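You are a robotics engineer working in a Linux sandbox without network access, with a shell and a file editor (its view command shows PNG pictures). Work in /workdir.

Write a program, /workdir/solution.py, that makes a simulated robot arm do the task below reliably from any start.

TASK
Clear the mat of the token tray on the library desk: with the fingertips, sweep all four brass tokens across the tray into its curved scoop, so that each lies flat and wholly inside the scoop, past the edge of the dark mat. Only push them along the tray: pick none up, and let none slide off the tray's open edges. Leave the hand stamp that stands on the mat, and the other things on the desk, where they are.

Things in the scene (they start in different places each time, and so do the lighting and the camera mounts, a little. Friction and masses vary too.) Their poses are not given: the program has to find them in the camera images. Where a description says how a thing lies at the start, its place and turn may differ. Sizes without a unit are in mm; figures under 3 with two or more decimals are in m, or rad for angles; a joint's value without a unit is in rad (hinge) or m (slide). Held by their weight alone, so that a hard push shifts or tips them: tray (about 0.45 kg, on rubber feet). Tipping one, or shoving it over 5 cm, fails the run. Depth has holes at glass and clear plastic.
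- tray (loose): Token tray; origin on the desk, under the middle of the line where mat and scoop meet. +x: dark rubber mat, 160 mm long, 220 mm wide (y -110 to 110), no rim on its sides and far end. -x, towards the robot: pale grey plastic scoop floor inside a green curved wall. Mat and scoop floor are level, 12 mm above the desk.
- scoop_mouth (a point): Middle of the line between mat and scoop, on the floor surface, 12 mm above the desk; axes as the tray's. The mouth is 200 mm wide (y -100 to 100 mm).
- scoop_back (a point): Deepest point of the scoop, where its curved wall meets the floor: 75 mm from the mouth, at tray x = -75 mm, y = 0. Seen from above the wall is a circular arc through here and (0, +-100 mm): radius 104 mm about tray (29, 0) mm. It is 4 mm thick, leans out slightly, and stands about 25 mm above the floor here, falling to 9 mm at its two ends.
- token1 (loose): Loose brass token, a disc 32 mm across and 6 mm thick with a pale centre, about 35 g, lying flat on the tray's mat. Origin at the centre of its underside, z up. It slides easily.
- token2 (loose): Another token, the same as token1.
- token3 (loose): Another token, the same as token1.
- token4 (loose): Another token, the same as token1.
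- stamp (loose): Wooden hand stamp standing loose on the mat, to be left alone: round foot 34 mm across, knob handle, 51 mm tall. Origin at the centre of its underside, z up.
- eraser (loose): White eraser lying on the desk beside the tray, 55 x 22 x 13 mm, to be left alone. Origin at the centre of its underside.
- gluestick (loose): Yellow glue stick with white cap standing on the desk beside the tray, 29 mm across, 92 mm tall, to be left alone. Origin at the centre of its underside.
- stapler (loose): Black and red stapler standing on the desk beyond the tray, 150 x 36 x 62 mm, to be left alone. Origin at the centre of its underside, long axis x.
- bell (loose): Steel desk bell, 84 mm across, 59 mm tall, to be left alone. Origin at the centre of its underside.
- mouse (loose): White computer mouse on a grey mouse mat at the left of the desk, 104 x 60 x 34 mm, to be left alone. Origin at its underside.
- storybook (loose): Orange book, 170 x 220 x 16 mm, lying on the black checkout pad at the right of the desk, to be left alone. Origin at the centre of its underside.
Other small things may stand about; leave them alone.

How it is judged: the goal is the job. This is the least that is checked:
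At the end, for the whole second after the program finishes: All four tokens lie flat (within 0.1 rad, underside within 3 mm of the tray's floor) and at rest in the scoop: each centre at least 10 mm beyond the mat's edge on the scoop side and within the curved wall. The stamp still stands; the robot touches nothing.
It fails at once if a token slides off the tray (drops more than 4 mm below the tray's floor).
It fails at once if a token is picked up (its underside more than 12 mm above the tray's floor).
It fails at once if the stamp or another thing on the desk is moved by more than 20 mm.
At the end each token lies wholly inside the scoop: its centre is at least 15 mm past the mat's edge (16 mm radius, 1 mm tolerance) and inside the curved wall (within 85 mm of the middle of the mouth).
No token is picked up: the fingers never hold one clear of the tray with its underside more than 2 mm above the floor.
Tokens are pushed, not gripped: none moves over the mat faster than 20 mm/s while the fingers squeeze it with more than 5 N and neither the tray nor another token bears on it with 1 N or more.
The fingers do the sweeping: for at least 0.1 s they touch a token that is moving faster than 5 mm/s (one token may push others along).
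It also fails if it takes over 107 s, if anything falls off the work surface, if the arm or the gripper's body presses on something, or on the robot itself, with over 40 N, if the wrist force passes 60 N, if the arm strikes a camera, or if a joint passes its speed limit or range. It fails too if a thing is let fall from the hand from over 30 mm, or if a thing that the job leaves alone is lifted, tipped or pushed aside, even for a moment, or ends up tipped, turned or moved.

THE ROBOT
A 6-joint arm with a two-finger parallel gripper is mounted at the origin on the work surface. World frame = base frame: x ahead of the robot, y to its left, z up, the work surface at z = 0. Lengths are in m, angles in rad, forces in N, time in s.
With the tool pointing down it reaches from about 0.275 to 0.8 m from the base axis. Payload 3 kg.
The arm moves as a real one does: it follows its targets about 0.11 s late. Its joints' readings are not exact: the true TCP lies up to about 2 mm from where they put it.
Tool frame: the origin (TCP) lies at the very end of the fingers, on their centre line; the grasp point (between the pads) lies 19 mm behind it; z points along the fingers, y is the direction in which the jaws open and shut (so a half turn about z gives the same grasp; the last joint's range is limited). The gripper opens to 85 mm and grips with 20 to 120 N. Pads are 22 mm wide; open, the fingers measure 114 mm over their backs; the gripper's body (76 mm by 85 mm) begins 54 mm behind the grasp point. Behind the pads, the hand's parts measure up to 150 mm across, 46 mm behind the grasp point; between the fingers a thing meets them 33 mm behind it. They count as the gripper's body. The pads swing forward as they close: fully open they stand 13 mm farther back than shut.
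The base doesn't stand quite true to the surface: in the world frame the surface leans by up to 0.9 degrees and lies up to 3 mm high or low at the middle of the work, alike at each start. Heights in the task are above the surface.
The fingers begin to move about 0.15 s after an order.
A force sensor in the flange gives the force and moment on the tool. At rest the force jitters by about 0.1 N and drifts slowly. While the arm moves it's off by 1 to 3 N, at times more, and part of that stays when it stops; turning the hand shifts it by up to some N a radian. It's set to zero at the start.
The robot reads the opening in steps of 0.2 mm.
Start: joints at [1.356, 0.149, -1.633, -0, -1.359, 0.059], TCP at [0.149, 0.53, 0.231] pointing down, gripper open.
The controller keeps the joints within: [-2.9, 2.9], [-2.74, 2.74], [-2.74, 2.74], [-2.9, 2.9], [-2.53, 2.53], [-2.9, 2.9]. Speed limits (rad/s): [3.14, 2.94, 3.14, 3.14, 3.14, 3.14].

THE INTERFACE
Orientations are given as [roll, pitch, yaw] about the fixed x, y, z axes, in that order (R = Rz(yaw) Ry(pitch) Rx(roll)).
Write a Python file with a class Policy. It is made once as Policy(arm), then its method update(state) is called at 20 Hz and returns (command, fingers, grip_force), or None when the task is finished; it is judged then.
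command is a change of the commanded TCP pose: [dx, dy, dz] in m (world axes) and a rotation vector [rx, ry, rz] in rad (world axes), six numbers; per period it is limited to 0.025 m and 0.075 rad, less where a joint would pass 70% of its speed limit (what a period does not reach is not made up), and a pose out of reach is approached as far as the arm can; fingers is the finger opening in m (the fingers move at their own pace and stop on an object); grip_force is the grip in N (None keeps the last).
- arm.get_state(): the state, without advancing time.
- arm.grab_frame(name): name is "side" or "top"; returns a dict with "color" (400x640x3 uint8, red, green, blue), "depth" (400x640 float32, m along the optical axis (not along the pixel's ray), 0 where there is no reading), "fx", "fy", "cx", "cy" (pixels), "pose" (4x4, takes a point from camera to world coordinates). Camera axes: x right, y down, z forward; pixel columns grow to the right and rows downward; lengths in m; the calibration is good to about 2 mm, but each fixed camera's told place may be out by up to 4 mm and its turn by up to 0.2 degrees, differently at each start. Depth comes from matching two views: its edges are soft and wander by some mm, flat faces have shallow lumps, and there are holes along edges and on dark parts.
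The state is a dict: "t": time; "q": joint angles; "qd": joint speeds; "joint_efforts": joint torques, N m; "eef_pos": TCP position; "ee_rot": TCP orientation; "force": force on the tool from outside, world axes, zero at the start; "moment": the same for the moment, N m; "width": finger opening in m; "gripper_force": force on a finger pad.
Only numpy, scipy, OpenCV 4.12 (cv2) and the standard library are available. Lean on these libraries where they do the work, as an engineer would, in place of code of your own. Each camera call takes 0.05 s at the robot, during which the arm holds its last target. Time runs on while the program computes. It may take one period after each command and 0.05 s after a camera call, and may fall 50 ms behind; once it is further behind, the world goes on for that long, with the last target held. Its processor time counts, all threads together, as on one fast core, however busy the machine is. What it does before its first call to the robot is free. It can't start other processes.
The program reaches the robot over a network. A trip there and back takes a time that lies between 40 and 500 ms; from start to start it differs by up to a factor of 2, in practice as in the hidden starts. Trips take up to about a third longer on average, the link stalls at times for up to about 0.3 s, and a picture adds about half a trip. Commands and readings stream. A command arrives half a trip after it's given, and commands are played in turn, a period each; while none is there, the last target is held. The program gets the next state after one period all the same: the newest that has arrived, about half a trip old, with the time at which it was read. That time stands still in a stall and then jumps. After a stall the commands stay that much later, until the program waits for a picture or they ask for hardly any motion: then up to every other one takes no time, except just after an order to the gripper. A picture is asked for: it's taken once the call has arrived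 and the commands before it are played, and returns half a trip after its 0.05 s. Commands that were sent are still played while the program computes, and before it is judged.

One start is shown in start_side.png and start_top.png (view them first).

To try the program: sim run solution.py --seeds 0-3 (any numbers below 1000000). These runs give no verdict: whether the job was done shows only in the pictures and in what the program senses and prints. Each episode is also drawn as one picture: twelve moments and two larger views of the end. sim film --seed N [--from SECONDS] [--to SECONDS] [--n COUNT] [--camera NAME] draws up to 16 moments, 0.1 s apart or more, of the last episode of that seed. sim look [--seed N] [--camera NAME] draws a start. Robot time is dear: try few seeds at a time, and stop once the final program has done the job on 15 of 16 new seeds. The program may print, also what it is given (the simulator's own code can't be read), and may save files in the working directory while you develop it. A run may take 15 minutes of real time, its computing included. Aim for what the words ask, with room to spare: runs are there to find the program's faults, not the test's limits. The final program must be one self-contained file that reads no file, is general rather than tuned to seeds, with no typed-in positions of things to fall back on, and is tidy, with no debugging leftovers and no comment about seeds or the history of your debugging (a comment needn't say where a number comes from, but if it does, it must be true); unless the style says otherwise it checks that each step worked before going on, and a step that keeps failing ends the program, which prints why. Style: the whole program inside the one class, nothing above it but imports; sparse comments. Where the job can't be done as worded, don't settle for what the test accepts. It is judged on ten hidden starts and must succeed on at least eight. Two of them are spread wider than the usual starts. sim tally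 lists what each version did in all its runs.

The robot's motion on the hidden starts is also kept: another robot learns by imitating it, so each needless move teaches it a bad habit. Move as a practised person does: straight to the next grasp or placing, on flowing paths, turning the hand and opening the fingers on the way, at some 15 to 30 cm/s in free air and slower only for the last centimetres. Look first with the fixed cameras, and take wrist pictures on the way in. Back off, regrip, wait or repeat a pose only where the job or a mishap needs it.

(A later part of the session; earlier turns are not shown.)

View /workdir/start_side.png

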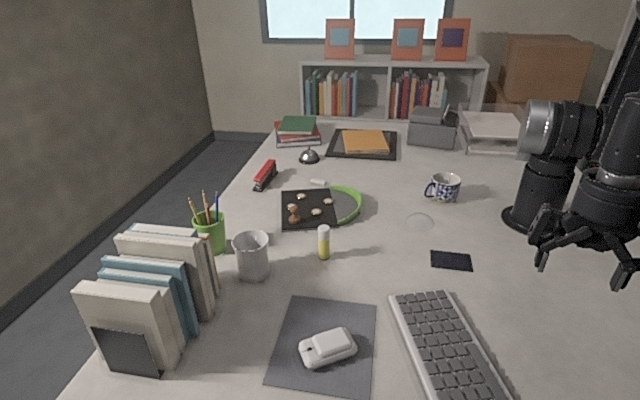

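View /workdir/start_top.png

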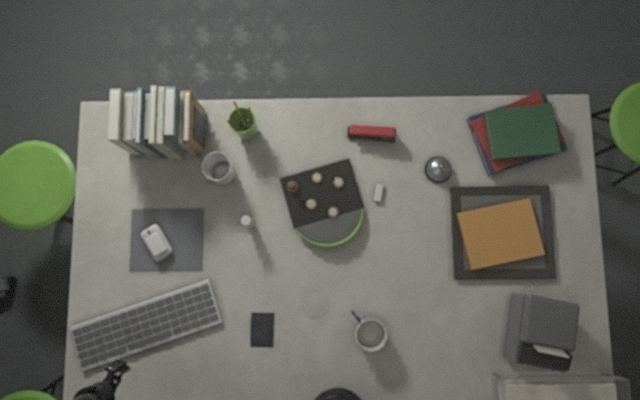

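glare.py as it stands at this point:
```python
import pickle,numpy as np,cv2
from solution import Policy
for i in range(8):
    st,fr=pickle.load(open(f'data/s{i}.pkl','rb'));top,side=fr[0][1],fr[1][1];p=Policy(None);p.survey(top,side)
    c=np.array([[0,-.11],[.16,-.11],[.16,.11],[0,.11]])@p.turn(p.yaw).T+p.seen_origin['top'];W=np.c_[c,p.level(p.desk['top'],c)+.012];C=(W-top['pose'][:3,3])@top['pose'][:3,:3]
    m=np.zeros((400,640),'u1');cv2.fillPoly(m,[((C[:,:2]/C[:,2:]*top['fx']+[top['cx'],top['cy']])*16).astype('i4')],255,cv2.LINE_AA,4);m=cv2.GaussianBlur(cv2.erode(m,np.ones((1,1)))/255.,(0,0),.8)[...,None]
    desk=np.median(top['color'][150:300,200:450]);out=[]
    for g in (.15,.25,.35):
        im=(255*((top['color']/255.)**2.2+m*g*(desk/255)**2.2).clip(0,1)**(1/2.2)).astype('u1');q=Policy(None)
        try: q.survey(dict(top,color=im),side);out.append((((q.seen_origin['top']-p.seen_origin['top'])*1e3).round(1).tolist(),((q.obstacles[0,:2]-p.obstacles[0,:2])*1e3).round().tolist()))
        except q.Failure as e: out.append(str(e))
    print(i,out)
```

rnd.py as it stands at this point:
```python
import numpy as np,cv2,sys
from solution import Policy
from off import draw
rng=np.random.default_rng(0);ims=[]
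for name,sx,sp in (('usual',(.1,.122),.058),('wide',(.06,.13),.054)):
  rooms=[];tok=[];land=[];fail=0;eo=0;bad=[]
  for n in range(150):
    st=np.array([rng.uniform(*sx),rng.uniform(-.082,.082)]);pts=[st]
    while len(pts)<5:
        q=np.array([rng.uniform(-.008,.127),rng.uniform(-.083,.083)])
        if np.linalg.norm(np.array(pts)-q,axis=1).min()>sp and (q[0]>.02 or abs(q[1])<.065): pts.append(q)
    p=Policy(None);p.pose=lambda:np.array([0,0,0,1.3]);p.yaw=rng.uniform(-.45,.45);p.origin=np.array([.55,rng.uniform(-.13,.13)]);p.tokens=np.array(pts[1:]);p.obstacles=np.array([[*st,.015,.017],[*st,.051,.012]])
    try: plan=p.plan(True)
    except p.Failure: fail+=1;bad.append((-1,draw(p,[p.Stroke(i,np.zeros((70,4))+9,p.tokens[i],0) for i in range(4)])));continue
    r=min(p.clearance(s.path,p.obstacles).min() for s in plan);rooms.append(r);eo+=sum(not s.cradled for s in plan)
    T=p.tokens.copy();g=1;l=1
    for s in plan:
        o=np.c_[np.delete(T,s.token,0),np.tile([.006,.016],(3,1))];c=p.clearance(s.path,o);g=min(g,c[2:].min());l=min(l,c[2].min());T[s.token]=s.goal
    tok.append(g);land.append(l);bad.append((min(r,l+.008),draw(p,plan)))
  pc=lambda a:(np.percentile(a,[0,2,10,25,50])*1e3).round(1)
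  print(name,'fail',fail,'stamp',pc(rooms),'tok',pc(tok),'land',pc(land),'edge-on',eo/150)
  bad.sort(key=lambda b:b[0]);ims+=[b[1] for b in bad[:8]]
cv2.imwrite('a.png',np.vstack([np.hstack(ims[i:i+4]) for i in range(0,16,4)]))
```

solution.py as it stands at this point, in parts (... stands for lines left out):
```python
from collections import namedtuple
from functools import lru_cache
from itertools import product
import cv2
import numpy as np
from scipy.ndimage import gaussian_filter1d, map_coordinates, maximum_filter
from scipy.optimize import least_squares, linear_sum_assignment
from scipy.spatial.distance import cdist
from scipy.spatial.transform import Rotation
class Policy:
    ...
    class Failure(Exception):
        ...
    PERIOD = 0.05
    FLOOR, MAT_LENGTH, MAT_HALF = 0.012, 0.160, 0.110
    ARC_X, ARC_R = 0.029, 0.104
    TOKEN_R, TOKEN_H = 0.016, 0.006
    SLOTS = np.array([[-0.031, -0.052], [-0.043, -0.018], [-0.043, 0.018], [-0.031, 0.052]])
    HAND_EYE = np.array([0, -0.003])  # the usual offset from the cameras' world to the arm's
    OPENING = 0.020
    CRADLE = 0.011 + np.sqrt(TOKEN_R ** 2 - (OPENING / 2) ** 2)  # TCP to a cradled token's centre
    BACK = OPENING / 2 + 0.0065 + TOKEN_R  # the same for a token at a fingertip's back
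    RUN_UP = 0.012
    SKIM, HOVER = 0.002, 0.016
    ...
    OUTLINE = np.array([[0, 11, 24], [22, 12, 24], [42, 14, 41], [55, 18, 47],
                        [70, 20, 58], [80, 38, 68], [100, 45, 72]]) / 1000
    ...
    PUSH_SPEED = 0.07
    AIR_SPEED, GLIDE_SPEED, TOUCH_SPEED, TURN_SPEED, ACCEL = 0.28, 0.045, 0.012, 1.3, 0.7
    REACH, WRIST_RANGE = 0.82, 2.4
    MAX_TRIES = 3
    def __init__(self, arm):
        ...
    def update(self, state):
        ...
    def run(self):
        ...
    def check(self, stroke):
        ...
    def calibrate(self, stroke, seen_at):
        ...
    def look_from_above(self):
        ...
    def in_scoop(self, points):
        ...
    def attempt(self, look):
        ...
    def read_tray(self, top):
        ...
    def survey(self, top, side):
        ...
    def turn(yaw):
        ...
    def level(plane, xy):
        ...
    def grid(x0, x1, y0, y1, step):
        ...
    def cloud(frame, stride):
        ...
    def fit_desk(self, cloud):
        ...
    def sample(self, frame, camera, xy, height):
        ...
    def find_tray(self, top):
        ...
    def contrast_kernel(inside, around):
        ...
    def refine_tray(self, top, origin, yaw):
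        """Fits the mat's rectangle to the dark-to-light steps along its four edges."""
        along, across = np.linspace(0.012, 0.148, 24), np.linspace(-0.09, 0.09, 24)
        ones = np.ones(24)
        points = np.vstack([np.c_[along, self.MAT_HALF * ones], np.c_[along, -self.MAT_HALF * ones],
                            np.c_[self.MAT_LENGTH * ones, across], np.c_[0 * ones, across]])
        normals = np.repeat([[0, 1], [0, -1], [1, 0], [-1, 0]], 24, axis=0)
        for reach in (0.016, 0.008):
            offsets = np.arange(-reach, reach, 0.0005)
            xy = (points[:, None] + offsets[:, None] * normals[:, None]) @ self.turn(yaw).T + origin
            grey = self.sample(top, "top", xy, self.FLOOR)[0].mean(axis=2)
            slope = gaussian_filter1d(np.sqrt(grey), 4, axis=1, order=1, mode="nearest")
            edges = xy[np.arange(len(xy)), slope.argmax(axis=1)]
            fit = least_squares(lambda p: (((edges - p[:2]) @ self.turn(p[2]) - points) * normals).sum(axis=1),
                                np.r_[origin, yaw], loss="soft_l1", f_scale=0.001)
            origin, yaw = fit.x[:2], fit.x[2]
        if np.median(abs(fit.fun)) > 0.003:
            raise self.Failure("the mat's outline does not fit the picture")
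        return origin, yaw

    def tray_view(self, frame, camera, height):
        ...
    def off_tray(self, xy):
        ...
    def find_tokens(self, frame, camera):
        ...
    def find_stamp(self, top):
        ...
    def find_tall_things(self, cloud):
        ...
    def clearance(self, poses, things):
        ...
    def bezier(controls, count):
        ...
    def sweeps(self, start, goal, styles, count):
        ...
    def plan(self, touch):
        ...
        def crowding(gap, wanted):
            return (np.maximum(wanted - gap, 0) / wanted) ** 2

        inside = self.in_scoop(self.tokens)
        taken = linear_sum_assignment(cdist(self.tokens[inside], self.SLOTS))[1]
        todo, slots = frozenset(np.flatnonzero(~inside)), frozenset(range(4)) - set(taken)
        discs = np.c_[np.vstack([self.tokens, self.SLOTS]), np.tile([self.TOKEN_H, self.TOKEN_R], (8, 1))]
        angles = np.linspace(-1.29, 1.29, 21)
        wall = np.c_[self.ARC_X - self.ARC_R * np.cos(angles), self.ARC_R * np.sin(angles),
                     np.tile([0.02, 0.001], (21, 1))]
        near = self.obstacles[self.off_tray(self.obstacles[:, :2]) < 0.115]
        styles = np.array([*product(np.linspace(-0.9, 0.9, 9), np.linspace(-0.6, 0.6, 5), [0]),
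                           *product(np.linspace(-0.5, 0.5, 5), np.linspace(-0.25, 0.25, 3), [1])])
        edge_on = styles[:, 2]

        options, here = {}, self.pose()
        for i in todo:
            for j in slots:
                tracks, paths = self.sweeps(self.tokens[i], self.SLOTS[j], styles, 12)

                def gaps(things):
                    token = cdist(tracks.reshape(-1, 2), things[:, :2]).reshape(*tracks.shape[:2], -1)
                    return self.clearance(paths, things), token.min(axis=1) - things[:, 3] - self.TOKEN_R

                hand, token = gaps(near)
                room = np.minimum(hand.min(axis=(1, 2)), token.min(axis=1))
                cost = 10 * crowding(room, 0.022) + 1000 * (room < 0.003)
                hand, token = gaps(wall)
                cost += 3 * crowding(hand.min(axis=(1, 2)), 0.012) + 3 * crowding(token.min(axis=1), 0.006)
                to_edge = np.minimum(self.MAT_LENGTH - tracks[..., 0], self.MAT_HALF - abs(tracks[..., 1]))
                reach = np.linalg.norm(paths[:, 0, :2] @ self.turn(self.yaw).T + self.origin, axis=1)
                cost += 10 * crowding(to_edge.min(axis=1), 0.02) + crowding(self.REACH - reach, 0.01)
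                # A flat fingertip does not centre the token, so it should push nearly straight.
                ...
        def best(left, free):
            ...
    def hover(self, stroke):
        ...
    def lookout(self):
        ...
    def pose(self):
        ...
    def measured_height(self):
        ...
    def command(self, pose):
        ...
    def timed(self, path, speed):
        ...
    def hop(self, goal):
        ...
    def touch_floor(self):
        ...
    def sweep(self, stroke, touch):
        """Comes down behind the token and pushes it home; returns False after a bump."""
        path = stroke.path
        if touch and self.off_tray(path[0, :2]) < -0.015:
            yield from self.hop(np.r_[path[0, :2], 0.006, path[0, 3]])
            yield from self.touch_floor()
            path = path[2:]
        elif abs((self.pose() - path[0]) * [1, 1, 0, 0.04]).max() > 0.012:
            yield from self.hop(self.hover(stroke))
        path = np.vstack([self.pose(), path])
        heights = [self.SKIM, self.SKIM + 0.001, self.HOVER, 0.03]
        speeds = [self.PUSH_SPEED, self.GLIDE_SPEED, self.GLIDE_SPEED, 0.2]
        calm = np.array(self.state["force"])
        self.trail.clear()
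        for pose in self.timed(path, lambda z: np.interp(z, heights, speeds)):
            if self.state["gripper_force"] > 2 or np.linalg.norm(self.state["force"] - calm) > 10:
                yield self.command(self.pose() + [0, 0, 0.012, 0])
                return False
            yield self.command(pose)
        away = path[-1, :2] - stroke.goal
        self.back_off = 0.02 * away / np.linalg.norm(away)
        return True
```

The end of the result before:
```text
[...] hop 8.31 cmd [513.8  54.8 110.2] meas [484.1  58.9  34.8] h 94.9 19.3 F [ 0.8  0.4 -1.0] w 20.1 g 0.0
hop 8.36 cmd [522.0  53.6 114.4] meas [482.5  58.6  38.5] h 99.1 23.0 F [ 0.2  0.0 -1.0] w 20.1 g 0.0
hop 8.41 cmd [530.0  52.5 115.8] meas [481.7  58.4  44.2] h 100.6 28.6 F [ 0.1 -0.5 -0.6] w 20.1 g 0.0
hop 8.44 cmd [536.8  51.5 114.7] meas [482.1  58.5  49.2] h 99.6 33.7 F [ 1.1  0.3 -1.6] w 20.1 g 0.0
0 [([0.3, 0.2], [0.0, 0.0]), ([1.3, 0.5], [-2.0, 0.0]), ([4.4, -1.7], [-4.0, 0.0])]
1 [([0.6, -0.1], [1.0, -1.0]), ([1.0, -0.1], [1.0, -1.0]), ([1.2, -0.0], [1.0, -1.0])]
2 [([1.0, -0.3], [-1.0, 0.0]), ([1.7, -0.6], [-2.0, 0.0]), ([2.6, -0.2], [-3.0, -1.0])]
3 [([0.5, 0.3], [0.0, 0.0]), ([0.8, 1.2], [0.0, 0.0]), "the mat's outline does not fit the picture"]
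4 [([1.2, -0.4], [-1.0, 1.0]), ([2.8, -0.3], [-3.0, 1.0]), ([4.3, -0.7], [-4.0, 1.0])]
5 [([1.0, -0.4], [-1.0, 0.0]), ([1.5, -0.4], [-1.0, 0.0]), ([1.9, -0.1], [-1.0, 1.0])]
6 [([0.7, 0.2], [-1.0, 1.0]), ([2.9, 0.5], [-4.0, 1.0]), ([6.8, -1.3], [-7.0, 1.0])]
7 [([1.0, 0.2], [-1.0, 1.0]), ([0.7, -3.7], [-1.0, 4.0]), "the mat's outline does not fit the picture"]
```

```bash
cd /workdir; cat > rel.py <<'E'
import pickle,numpy as np
from solution import Policy
np.set_printoptions(precision=1,suppress=True)
L,F,D=pickle.load(open('data/r60184.pkl','rb'));p=Policy(None);p.__dict__.update(D)
for ph,st,tg,po,fl in L:
    if 6.55<st['t']<8.2:
        xy=(st['eef_pos'][:2]-p.origin)@p.turn(p.yaw);yaw=st['ee_rot'][2]-p.yaw
        print(f"{st['t']:.2f} hand",xy*1e3,f"yaw {yaw:.2f} cmdyaw {po[3]:.2f} rp",1e3*np.array([(st['ee_rot'][0])%(2*np.pi)-np.pi,st['ee_rot'][1]]),'start tok',(np.array([.019,-.036])-xy)@p.turn(yaw)*1e3,'end tok',(np.array([-.022,.008])-xy)@p.turn(yaw)*1e3,'g %.1f'%st['gripper_force'],st['moment']*100)
E
python3 rel.py
python3 - <<'E'
import pickle,glob,numpy as np
for fn in glob.glob('data/r*.pkl'):
    L,F,D=pickle.load(open(fn,'rb'));o=[];cur=[];prev=None;lt=-9
    for ph,st,tg,po,fl in L:
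        if ph=='touch': lt=st['t']
        elif st['t']>lt+.3: cur.append(st['gripper_force'])
    print(fn,round(max(cur),2))
E
```

```text
6.58 hand [ 19.5 -74. ] yaw -1.62 cmdyaw -1.47 rp [-1.8 -1.7] start tok [-37.9  -2.5] end tok [-79.8 -45.7] g 0.0 [-4.9 -1.9  7.1]
6.60 hand [ 18.5 -73.6] yaw -1.62 cmdyaw -1.41 rp [-1.8 -1.7] start tok [-37.6  -1.4] end tok [-79.4 -44.6] g 0.0 [-4.7 -0.9  7. ]
6.66 hand [ 17.2 -71.6] yaw -1.62 cmdyaw -1.35 rp [-1.1 -1.6] start tok [-35.7  -0. ] end tok [-77.5 -43.2] g 0.0 [-4.3 -1.6  6.8]
6.71 hand [ 17.  -69.2] yaw -1.62 cmdyaw -1.28 rp [-0.2 -1.3] start tok [-33.3   0.3] end tok [-75.2 -42.9] g 0.0 [-3.  -4.6  6.2]
6.78 hand [ 17.1 -65. ] yaw -1.62 cmdyaw -1.22 rp [ 1.5 -0.9] start tok [-29.1   0.6] end tok [-71.1 -42.5] g 0.0 [-2.2 -4.7  8.7]
6.83 hand [ 17.  -62.5] yaw -1.61 cmdyaw -1.15 rp [ 2.2 -0.8] start tok [-26.5   0.9] end tok [-68.8 -41.9] g 0.0 [-3.  -3.7  5.5]
6.88 hand [ 16.6 -59.7] yaw -1.58 cmdyaw -1.09 rp [ 2.  -0.9] start tok [-23.7   2.1] end tok [-67.2 -39.5] g 0.0 [-4.8 -4.2  4.5]
6.93 hand [ 16.4 -56.9] yaw -1.53 cmdyaw -1.03 rp [ 0.6 -1.2] start tok [-20.7   3.5] end tok [-66.4 -35.6] g 0.1 [-2.1 -2.1  5.7]
6.97 hand [ 16.9 -55.3] yaw -1.49 cmdyaw -0.96 rp [ 0.5 -1.2] start tok [-19.1   3.6] end tok [-66.2 -33.8] g 0.3 [-5.8 -5.2 10.5]
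7.02 hand [ 18.3 -53. ] yaw -1.43 cmdyaw -0.90 rp [ 1.1 -1.2] start tok [-16.7   3. ] end tok [-65.9 -31.6] g 0.4 [-7.9 -4.2  5.3]
7.08 hand [ 20.1 -50.3] yaw -1.36 cmdyaw -0.84 rp [ 2.1 -1.3] start tok [-14.2   1.9] end tok [-65.7 -29.1] g 0.3 [-7.5 -2.3  1.5]
7.12 hand [ 21.2 -48.3] yaw -1.31 cmdyaw -0.78 rp [ 2.8 -1.4] start tok [-12.5   1.1] end tok [-65.6 -27.1] g 0.2 [-8.6 -5.   2.6]
7.17 hand [ 22.2 -46. ] yaw -1.25 cmdyaw -0.73 rp [ 3.4 -1.6] start tok [-10.5   0.1] end tok [-65.3 -24.7] g 0.2 [-5.9 -6.7  6.4]
7.22 hand [ 23.2 -43.2] yaw -1.17 cmdyaw -0.68 rp [ 3.9 -2. ] start tok [-8.3 -1.1] end tok [-64.7 -21.8] g 0.2 [-5.9 -5.   4. ]
7.27 hand [ 23.8 -41.1] yaw -1.12 cmdyaw -0.64 rp [ 4.2 -2.2] start tok [-6.7 -2. ] end tok [-64.2 -19.7] g 0.2 [-9.6 -4.8  1.5]
7.32 hand [ 24.2 -38.5] yaw -1.06 cmdyaw -0.60 rp [ 4.4 -2.6] start tok [-4.8 -3.3] end tok [-63.2 -17.3] g 0.2 [-8.1 -4.1 -0.5]
7.37 hand [ 24.4 -35.8] yaw -0.99 cmdyaw -0.57 rp [ 4.6 -2.9] start tok [-2.8 -4.6] end tok [-62.1 -14.8] g 0.2 [-6.5 -4.8  3.2]
7.42 hand [ 24.3 -33.1] yaw -0.93 cmdyaw -0.54 rp [ 4.6 -3.3] start tok [-0.8 -6. ] end tok [-60.6 -12.5] g 0.2 [-8.  -9.   4.3]
7.47 hand [ 23.8 -30.3] yaw -0.87 cmdyaw -0.51 rp [ 4.4 -3.5] start tok [ 1.3 -7.4] end tok [-58.8 -10.3] g 0.3 [-6.1 -3.4  1.4]
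7.53 hand [ 23.2 -26.9] yaw -0.80 cmdyaw -0.49 rp [ 4.2 -3.8] start tok [ 3.7 -9.3] end tok [-56.5  -8.3] g 0.3 [-8.6 -8.2  3.4]
7.58 hand [ 22.5 -23.5] yaw -0.74 cmdyaw -0.47 rp [ 4. -4.] start tok [  5.9 -11.6] end tok [-54.   -6.9] g 0.3 [-8.6 -9.7  3.6]
7.63 hand [ 21.9 -20.5] yaw -0.69 cmdyaw -0.45 rp [ 3.8 -4.2] start tok [  7.7 -13.7] end tok [-51.9  -6.2] g 0.3 [-6.9 -5.1  1.2]
7.67 hand [ 21.2 -18.1] yaw -0.66 cmdyaw -0.43 rp [ 3.6 -4.2] start tok [  9.2 -15.5] end tok [-50.2  -5.8] g 0.3 [-5.2 -7.2  4.1]
7.72 hand [ 19.6 -15.5] yaw -0.62 cmdyaw -0.42 rp [ 2.4 -3.6] start tok [ 11.4 -17.1] end tok [-47.5  -5. ] g 1.3 [-22.  -25.9   0.3]
7.78 hand [ 17.4 -13.1] yaw -0.58 cmdyaw -0.42 rp [ 1.3 -2.8] start tok [ 14.  -18.2] end tok [-44.5  -4. ] g 2.1 [-22.  -41.4   3.5]
7.81 hand [ 15.7 -11.6] yaw -0.56 cmdyaw -0.42 rp [ 0.8 -2.4] start tok [ 15.8 -18.9] end tok [-42.3  -3.4] g 2.4 [-22.3 -50.3   1.8]
7.86 hand [13.  -9.4] yaw -0.53 cmdyaw -0.42 rp [ 0.  -1.8] start tok [ 18.6 -19.9] end tok [-39.   -2.7] g 2.2 [-17.6 -41.9   0.1]
7.91 hand [10.4 -7.3] yaw -0.51 cmdyaw -0.42 rp [-0.1 -1.7] start tok [ 21.4 -20.9] end tok [-35.7  -2.3] g 2.0 [-15.8 -39.2   2.7]
7.96 hand [ 7.7 -5.3] yaw -0.48 cmdyaw -0.42 rp [ 0.1 -1.9] start tok [ 24.3 -22. ] end tok [-32.5  -2.1] g 1.8 [-13.4 -32.4  -1.1]
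8.01 hand [ 4.8 -3.3] yaw -0.46 cmdyaw -0.42 rp [-0.  -1.8] start tok [ 27.3 -22.9] end tok [-29.1  -1.9] g 1.7 [ -3.4 -24.7   5.7]
8.07 hand [ 0.5 -1. ] yaw -0.44 cmdyaw -0.42 rp [-0.5 -1.3] start tok [ 31.7 -23.7] end tok [-24.2  -1.5] g 1.5 [ -0.3 -15.2   1.5]
8.12 hand [-1.2  0.3] yaw -0.43 cmdyaw -0.42 rp [ 0.7 -2.5] start tok [ 33.6 -24.5] end tok [-22.1  -1.8] g 0.0 [ 2.7 -1.9 -0.4]
8.17 hand [-2.2  1.3] yaw -0.43 cmdyaw -0.42 rp [ 1.9 -3.8] start tok [ 34.8 -25.1] end tok [-20.8  -2.1] g 0.0 [3.9 4.  2.6]
data/r65553.pkl 0.26
data/r7652.pkl 0.26
data/r30399.pkl 0.29
data/r34906.pkl 0.93
data/r60184.pkl 2.35
data/r8540.pkl 0.4
data/r27474.pkl 0.29
data/r75114.pkl 0.44
data/r6462.pkl 0.28
data/r66414.pkl 0.36
data/r83747.pkl 0.22
data/r78999.pkl 5.0
data/r87599.pkl 1.07
data/r86681.pkl 0.32
```

```bash
cd /workdir; cp solution.py prev.py; python3 - <<'E'
s=open('solution.py').read()
def rep(a,b):
    global s
    assert s.count(a)==1,a
    s=s.replace(a,b)
rep('''                reach = np.linalg.norm(paths[:, 0, :2] @ self.turn(self.yaw).T + self.origin, axis=1)
                cost += 10 * crowding(to_edge.min(axis=1), 0.02) + crowding(self.REACH - reach, 0.01)
''','''                reach = np.linalg.norm(paths[..., :2] @ self.turn(self.yaw).T + self.origin, axis=-1)
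                cost += 10 * crowding(to_edge.min(axis=1), 0.02) + crowding(self.REACH - reach[:, 0], 0.01)
                # Moving outward would reverse the shoulder in mid-stroke, and the tips would dip.
                cost += 500 * np.maximum(np.diff(reach), 0).sum(axis=1)
''')
rep('''            if self.state["gripper_force"] > 2 or np.linalg.norm(self.state["force"] - calm) > 10:
''','''            bearable = 1.5 if self.measured_height() < 0.001 else 3.5
            if self.state["gripper_force"] > bearable or np.linalg.norm(self.state["force"] - calm) > 10:
''')
rep('''            fit = least_squares(lambda p: (((edges - p[:2]) @ self.turn(p[2]) - points) * normals).sum(axis=1),
''','''            # Glare can wash an edge out, so faint steps count for little.
            weights = np.clip(slope.max(axis=1) / max(np.median(slope.max(axis=1)), 1e-6), 0, 1)[:, None] ** 2
            pull = normals * weights
            fit = least_squares(lambda p: (((edges - p[:2]) @ self.turn(p[2]) - points) * pull).sum(axis=1),
''')
open('solution.py','w').write(s)
s=open('rnd.py').read()
s=s.replace("rooms.append(r);","rooms.append(r);outw.append(max(np.maximum(np.diff(np.linalg.norm(s.path[:,:2]@p.turn(p.yaw).T+p.origin,axis=1)),0).sum() for s in plan));").replace("rooms=[];","rooms=[];outw=[];").replace("'edge-on',","'outward>1,3,8mm',[(np.array(outw)>k).mean().round(2) for k in (.001,.003,.008)],'edge-on',")
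open('rnd.py','w').write(s); open('rnd0.py','w').write(s.replace('from solution','from prev'))
E
python3 glare.py; export OMP_NUM_THREADS=1; python3 rnd0.py & python3 rnd.py; wait;  python3 off.py | cut -c1-70 | head -16
```

```text
0 [([0.8, 0.1], [0.0, 0.0]), ([2.8, -0.7], [-2.0, -1.0]), ([5.8, -0.8], [-5.0, -1.0])]
1 [([0.6, 0.3], [1.0, -1.0]), ([0.7, 0.3], [1.0, -1.0]), ([0.6, 0.4], [1.0, -1.0])]
2 [([1.3, -0.3], [-2.0, 0.0]), ([2.1, -0.3], [-3.0, 0.0]), ([2.8, -0.6], [-4.0, -1.0])]
3 [([0.7, 0.7], [0.0, 0.0]), ([1.0, 1.0], [-1.0, 0.0]), ([1.7, -15.5], [0.0, 18.0])]
4 [([1.7, 0.2], [-2.0, 0.0]), ([2.9, 0.7], [-3.0, 0.0]), ([3.0, -3.4], [-5.0, 2.0])]
5 [([1.3, 0.6], [-1.0, 0.0]), ([1.7, 1.0], [-1.0, 0.0]), ([2.0, 1.3], [-1.0, 0.0])]
6 [([1.9, 0.1], [-2.0, 1.0]), ([6.2, -1.2], [-6.0, 1.0]), ([7.6, -0.8], [-8.0, 0.0])]
7 [([1.3, 0.8], [-2.0, 0.0]), ([0.8, -1.9], [-2.0, 3.0]), ([-1.9, -14.9], [-2.0, 17.0])]
usual fail 0 stamp [ 3.3  7.1 13.4 17.1 20.2] tok [-5.5  1.7  3.9  5.7  6.9] land [ 3.   6.8  8.8 10.8 15.7] outward>1,3,8mm [np.float64(0.03), np.float64(0.01), np.float64(0.0)] edge-on 0.94
wide fail 0 stamp [ 3.7  5.1 12.3 15.4 18.5] tok [-4.5 -0.5  1.7  4.7  6.4] land [ 4.7  6.4  8.4 10.8 15.8] outward>1,3,8mm [np.float64(0.05), np.float64(0.02), np.float64(0.01)] edge-on 1.64
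usual fail 0 stamp [ 2.7  7.1 13.8 17.2 20.3] tok [-5.5  1.7  4.1  5.9  7. ] land [ 5.3  7.4  9.1 11.1 15.9] outward>1,3,8mm [np.float64(0.21), np.float64(0.12), np.float64(0.04)] edge-on 0.8933333333333333
wide fail 0 stamp [ 3.7  8.1 12.5 15.4 18.5] tok [-4.5 -0.5  2.   4.9  6.5] land [ 4.7  6.5  8.6 11.2 16.3] outward>1,3,8mm [np.float64(0.26), np.float64(0.18), np.float64(0.07)] edge-on 1.5933333333333333
0 [616.6 -35. ] -0.389 shift [-4.8 -1.3] stamp [119.  80.] 117 res [[0
0 [616.4 -35. ] -0.388 shift [-4.8 -1.3] stamp [119.  80.] 116 res [[0
1 [537.2  56.7] 0.358 shift [  1.6 -10.1] stamp [116. -72.] 127 res [[
1 [537.2  56.9] 0.358 shift [ 1.5 -9.6] stamp [116. -72.] 139 res [[-1
2 [552.9 -39.7] -0.332 shift [-0.9  3.5] stamp [114. -71.] 112 res [[0
2 [553.3 -39.5] -0.334 shift [-0.3  3.8] stamp [115. -71.] 114 res [[0
3 [ 536.2 -129.1] 0.064 shift [-2.4  5.9] stamp [112.  80.] 190 res [[
3 [ 536.2 -129.4] 0.065 shift [-3.4  5.8] stamp [112.  80.] 194 res [[
4 [563.9  38.5] -0.336 shift [2.9 0.6] stamp [114. -70.] 115 res [[1.0
4 [563.9  38.6] -0.338 shift [2.9 0.6] stamp [114. -69.] 116 res [[1.0
5 [479.8 100.1] -0.211 shift [-0.5  2.7] stamp [120. -74.] 149 res [[0
5 [479.5  99.7] -0.21 shift [-0.5  2.7] stamp [121. -74.] 158 res [[0.
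6 [523.  -53.6] -0.102 shift [0.6 5.5] stamp [104.  75.] 118 res [[0.0
6 [523.  -53.8] -0.098 shift [0.5 5.5] stamp [104.  74.] 117 res [[0.0
7 [516.7 -22.3] -0.215 shift [2.4 1.5] stamp [110.  -1.] 128 res [[-1.
7 [516.6 -22.1] -0.215 shift [2.  2.1] stamp [110.  -1.] 121 res [[1.0
```

```bash
cd /workdir; python3 - <<'E'
s=open('solution.py').read()
i=s.index("            # Glare can wash");j=s.index("            fit = least_squares")
s=(s[:i]+s[j:]).replace("- points) * pull)","- points) * normals)")
open('solution.py','w').write(s)
E
diff prev.py solution.py; cat solution.py dbg_tail.py > dbg.py; sim run dbg.py --seeds 206
```

```text
391,392c391,394
<                 reach = np.linalg.norm(paths[:, 0, :2] @ self.turn(self.yaw).T + self.origin, axis=1)
<                 cost += 10 * crowding(to_edge.min(axis=1), 0.02) + crowding(self.REACH - reach, 0.01)
---
>                 reach = np.linalg.norm(paths[..., :2] @ self.turn(self.yaw).T + self.origin, axis=-1)
>                 cost += 10 * crowding(to_edge.min(axis=1), 0.02) + crowding(self.REACH - reach[:, 0], 0.01)
>                 # Moving outward would reverse the shoulder in mid-stroke, and the tips would dip.
>                 cost += 500 * np.maximum(np.diff(reach), 0).sum(axis=1)
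547c549,550
<             if self.state["gripper_force"] > 2 or np.linalg.norm(self.state["force"] - calm) > 10:
---
>             bearable = 1.5 if self.measured_height() < 0.001 else 3.5
>             if self.state["gripper_force"] > bearable or np.linalg.norm(self.state["force"] - calm) > 10:
seed 206: ran (23.66 s, 0.07 s of it while the program computed)
  peaks (forces smoothed over 0.04 s; joint_speed as a share of its limit): {'wrist_N': 18.65, 'joint_speed': 0.37}
  printed:
    touch dz -0.8 t 3.67-6.18 floor@.55 15.1
    sweep 2 [52. 23.]->[-43.  18.] cradle=False room 22 ok=True t 8.2
       heights: min 2.5 pushing 2.5..3.5
       seen [1 1 1 0] moved False corr [0. 0.] [[19, -36], [109, -12], [-44, 20], [86, -70]]
    sweep 0 [ 19. -36.]->[-43. -18.] cradle=True room 84 ok=True t 12.1
       heights: min 2.4 pushing 2.4..2.9
       seen [1 1 1 1] moved False corr [ 0.9 -1. ] [[-43, -17], [109, -12], [-44, 20], [86, -70]]
    sweep 1 [109. -12.]->[-31.  52.] cradle=True room 29 ok=True t 16.8
       heights: min 2.4 pushing 2.4..2.9
       seen [1 1 1 1] moved False corr [-0.7  0.3] [[-43, -17], [-29, 52], [-44, 20], [86, -70]]
    sweep 3 [ 86. -70.]->[-31. -52.] cradle=True room 96 ok=True t 20.9
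       heights: min 2.4 pushing 2.4..5.2
       seen [1 1 1 1] moved False corr [0.1 0.2] [[-43, -17], [-29, 52], [-44, 20], [-30, -52]]
    Done: all four tokens lie in the scoop.
    log 60184
seed 206 drawn, picture: /workdir/pics/film_45_206.png
1 run
```

```bash
cd /workdir; for r in 300-303 304-307 308-311 312-315; do sim run solution.py --seeds $r | grep -v -e drawn -e 'printed:' | sed 's/(forces.*limit)//'; done
python3 - <<'E'
import cv2,glob,numpy as np
t=[]
for s in range(300,316):
    im=cv2.imread(glob.glob(f'pics/film_*_{s}.png')[0])
    a=cv2.resize(im[82:152,105:215],(440,280),interpolation=cv2.INTER_CUBIC);b=cv2.resize(im[839:979,810:1030],(440,280),interpolation=cv2.INTER_CUBIC)
    cv2.putText(a,str(s),(5,25),0,.8,(0,255,255),2);t.append(np.hstack([a,b]))
for k,n in ((0,'a'),(8,'b')): cv2.imwrite(n+'.png',np.vstack([np.hstack(t[k+i:k+i+2]) for i in range(0,8,2)]))
E
sim tally
```

View /workdir/a.png

View /workdir/b.png

```text
seed 300: ran (23.32 s, 0.05 s of it while the program computed)
  peaks : {'wrist_N': 22.47, 'joint_speed': 0.45}
    Done: all four tokens lie in the scoop.
seed 301: ran (25.12 s, 0.08 s of it while the program computed)
  peaks : {'wrist_N': 19.75, 'joint_speed': 0.38}
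    Done: all four tokens lie in the scoop.
seed 302: ran (22.28 s, 0.08 s of it while the program computed)
  peaks : {'wrist_N': 25.49, 'joint_speed': 0.44}
    Done: all four tokens lie in the scoop.
seed 303: ran (22.34 s, 0.07 s of it while the program computed)
  peaks : {'wrist_N': 13.86, 'joint_speed': 0.43}
    Done: all four tokens lie in the scoop.
4 run
seed 304: ran (23.12 s, 0.06 s of it while the program computed)
  peaks : {'wrist_N': 9.73, 'joint_speed': 0.36}
    Done: all four tokens lie in the scoop.
seed 305: ran (23.52 s, 0.07 s of it while the program computed)
  peaks : {'wrist_N': 12.25, 'joint_speed': 0.37}
    Done: all four tokens lie in the scoop.
seed 306: ran (24.21 s, 0.09 s of it while the program computed)
  peaks : {'wrist_N': 21.91, 'joint_speed': 0.36}
    Done: all four tokens lie in the scoop.
seed 307: ran (21.16 s, 0.09 s of it while the program computed)
  peaks : {'wrist_N': 19.6, 'joint_speed': 0.43}
    Done: all four tokens lie in the scoop.
4 run
seed 308: ran (24.79 s, 0.06 s of it while the program computed)
  peaks : {'wrist_N': 15.26, 'joint_speed': 0.4}
    Done: all four tokens lie in the scoop.
seed 309: ran (22.58 s)
  peaks : {'wrist_N': 19.35, 'joint_speed': 0.46}
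    Done: all four tokens lie in the scoop.
seed 310: ran (25.57 s, 0.05 s of it while the program computed)
  peaks : {'wrist_N': 17.32, 'joint_speed': 0.39}
    Done: all four tokens lie in the scoop.
seed 311: ran (25.96 s, 0.09 s of it while the program computed)
  peaks : {'wrist_N': 19.38, 'joint_speed': 0.42}
    Done: all four tokens lie in the scoop.
4 run
seed 312: ran (23.5 s, 0.06 s of it while the program computed)
  peaks : {'wrist_N': 21.39, 'joint_speed': 0.49}
    Done: all four tokens lie in the scoop.
seed 313: ran (24.61 s, 0.11 s of it while the program computed)
  peaks : {'wrist_N': 13.46, 'joint_speed': 0.43}
    Done: all four tokens lie in the scoop.
seed 314: ran (22.42 s, 0.08 s of it while the program computed)
  peaks : {'wrist_N': 20.9, 'joint_speed': 0.38}
    Done: all four tokens lie in the scoop.
seed 315: ran (21.51 s, 0.07 s of it while the program computed)
  peaks : {'wrist_N': 15.12, 'joint_speed': 0.43}
    Done: all four tokens lie in the scoop.
4 run
versions 1-2: 9 runs
version 3, dbg.py: 2 runs, on seeds 3,7; peak wrist force 34 N, highest fall 0 mm, largest shift of a thing to be left alone 193 mm
version 4, idp.py: 1 runs, on seeds 3; peak wrist force 2 N, highest fall 0 mm, largest shift of a thing to be left alone 0 mm
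version 5, dbg.py: 1 runs, on seeds 7; peak wrist force 34 N, highest fall 0 mm, largest shift of a thing to be left alone 0 mm
version 6, dbg.py: 4 runs, on seeds 0-3; peak wrist force 22 N, highest fall 0 mm, largest shift of a thing to be left alone 0 mm
version 7, dbg2.py: 1 runs, on seeds 6; peak wrist force 19 N, highest fall 0 mm, largest shift of a thing to be left alone 0 mm
version 8, dbg.py: 3 runs, on seeds 2,4-5; peak wrist force 30 N, highest fall 0 mm, largest shift of a thing to be left alone 0 mm
version 9, idp.py: 1 runs, on seeds 3; peak wrist force 1 N, highest fall 0 mm, largest shift of a thing to be left alone 0 mm
version 10, dbg.py: 4 runs, on seeds 100-103; peak wrist force 23 N, highest fall 0 mm, largest shift of a thing to be left alone 0 mm
version 11, solution.py: 16 runs, on seeds 200-215; peak wrist force 29 N, highest fall 0 mm, largest shift of a thing to be left alone 0 mm
version 12, dbg.py: 2 runs, on seeds 206,215; peak wrist force 29 N, highest fall 0 mm, largest shift of a thing to be left alone 0 mm
version 13, dbg.py: 1 runs, on seeds 206; peak wrist force 19 N, highest fall 0 mm, largest shift of a thing to be left alone 0 mm
version 14, solution.py as it stands: 16 runs, on seeds 300-315; peak wrist force 26 N, highest fall 0 mm, largest shift of a thing to be left alone 0 mm
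```

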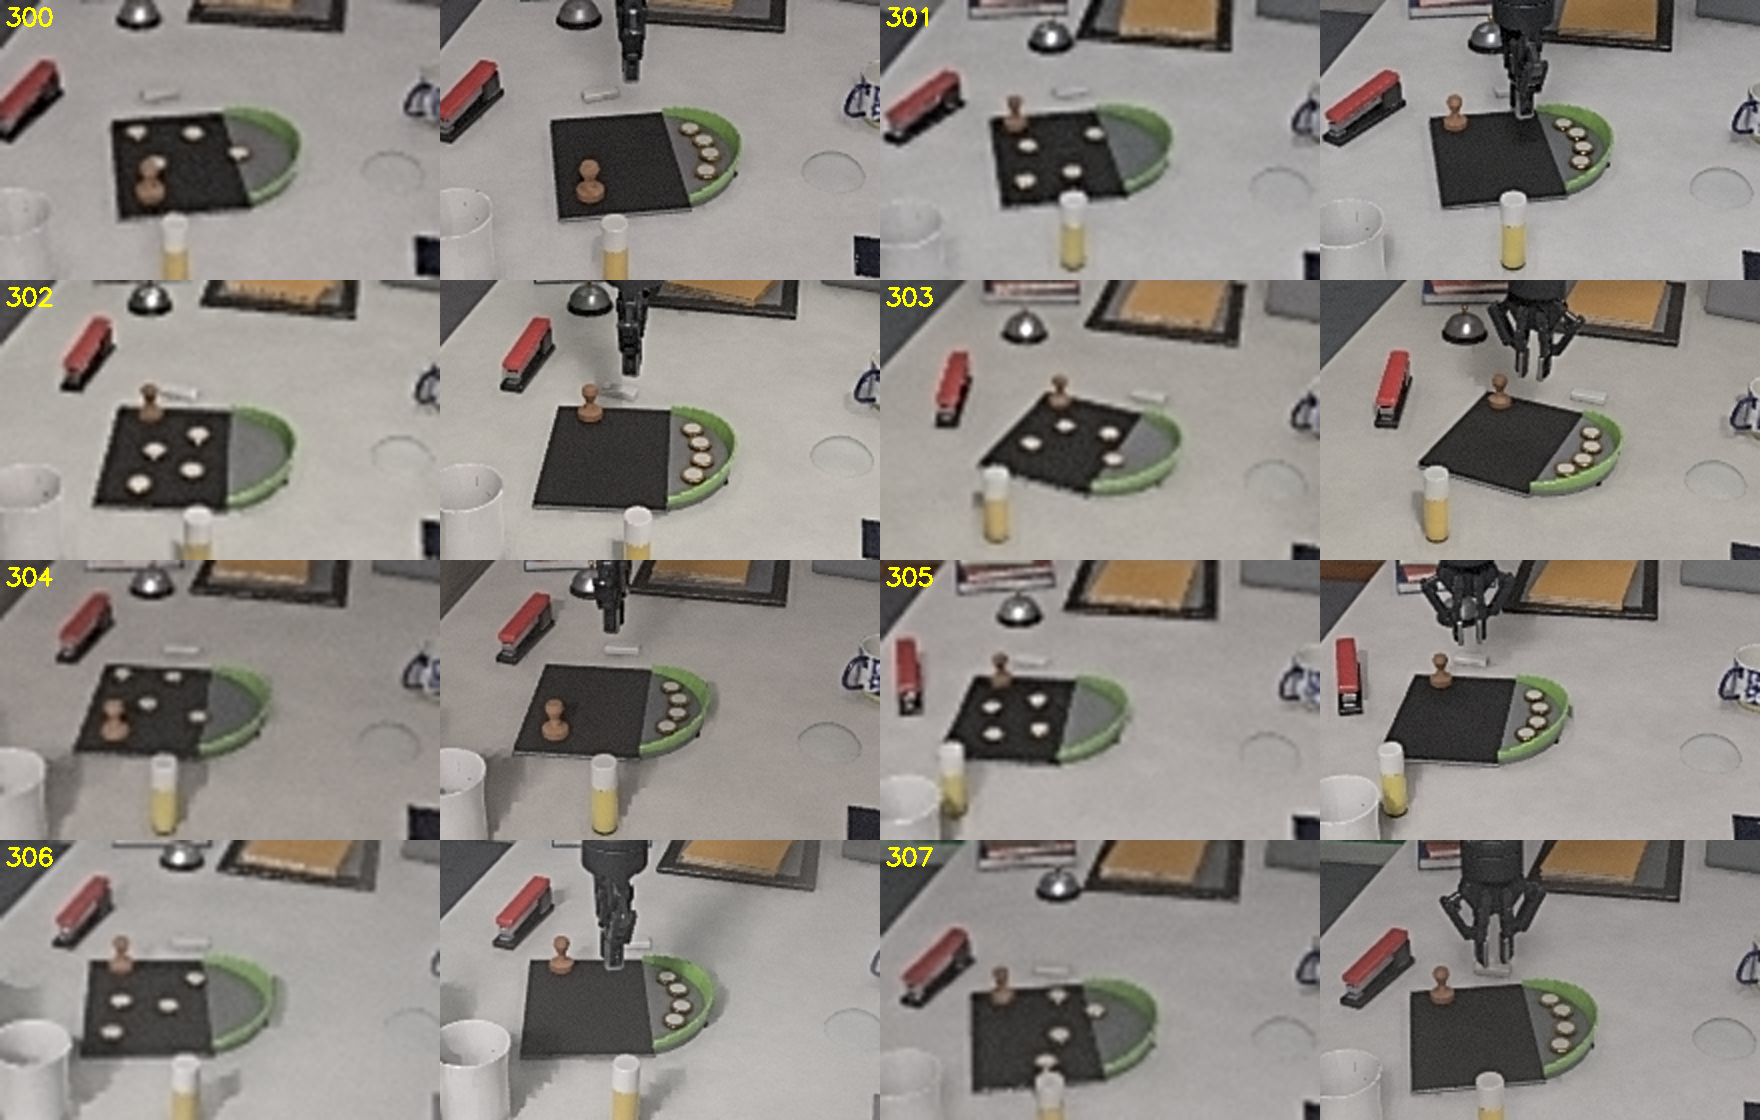

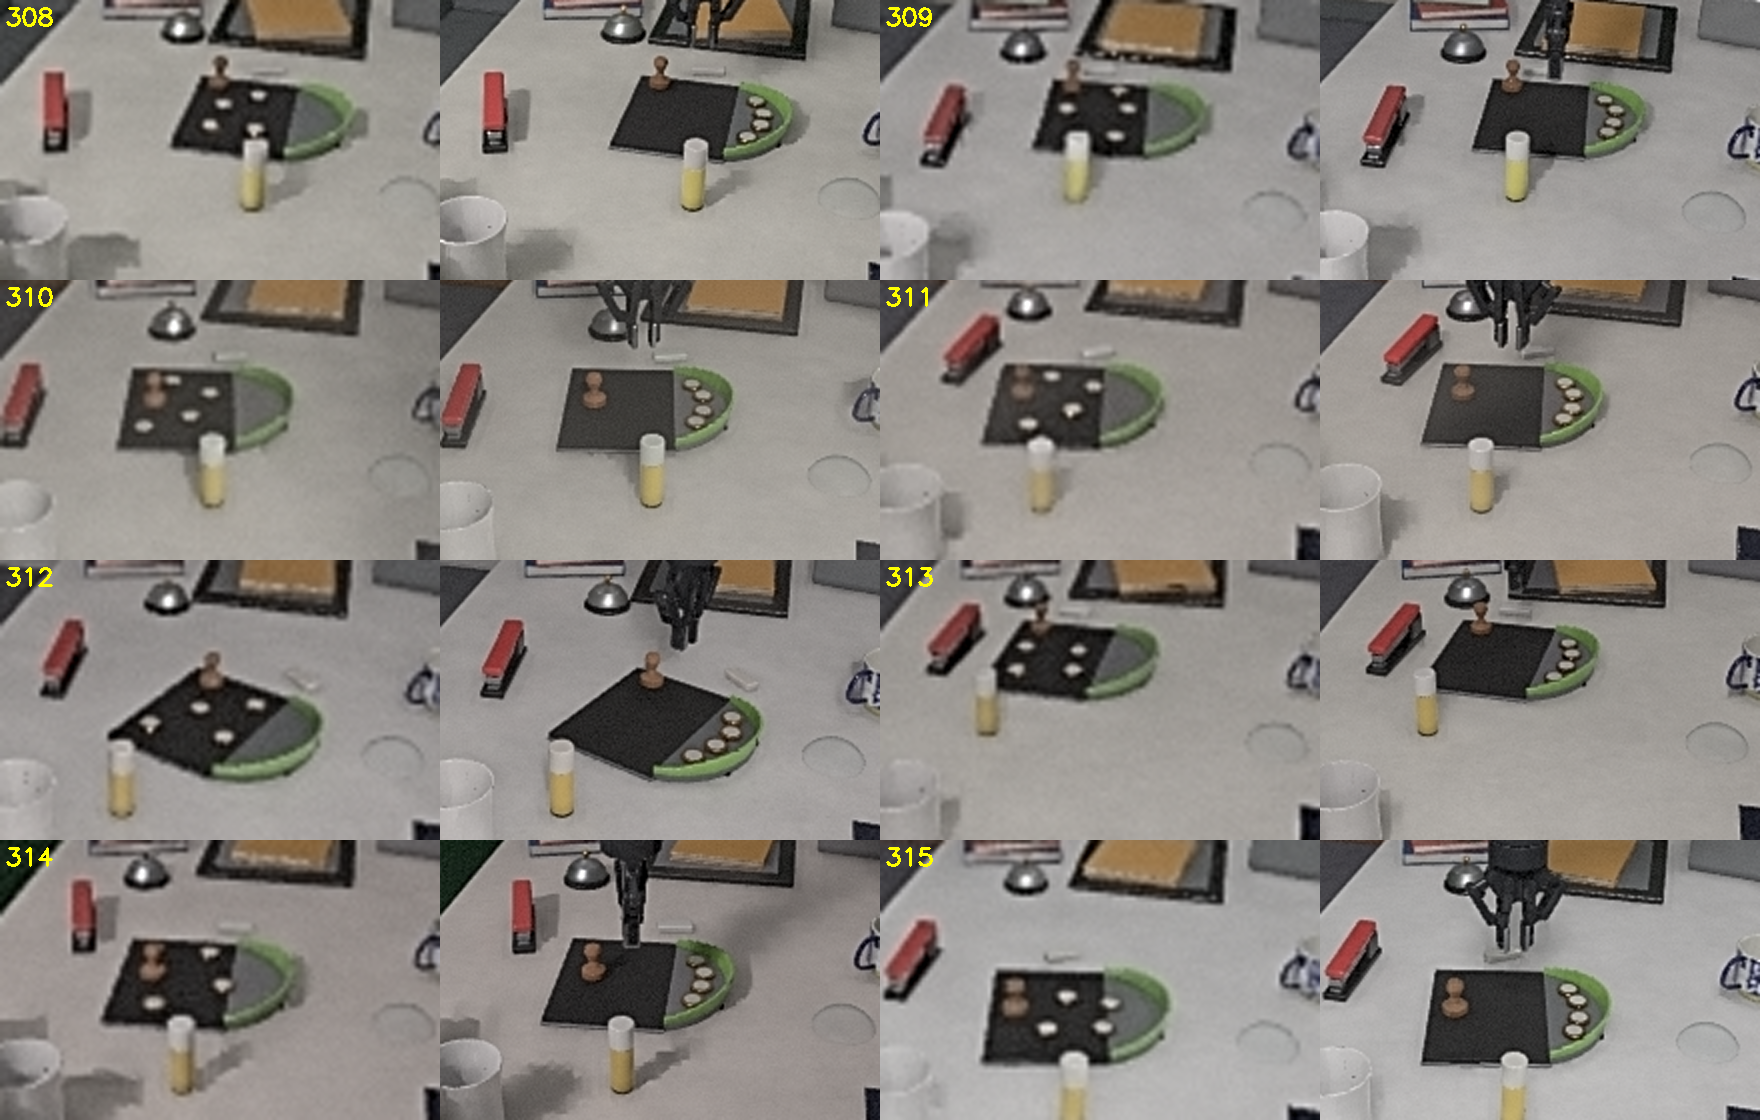

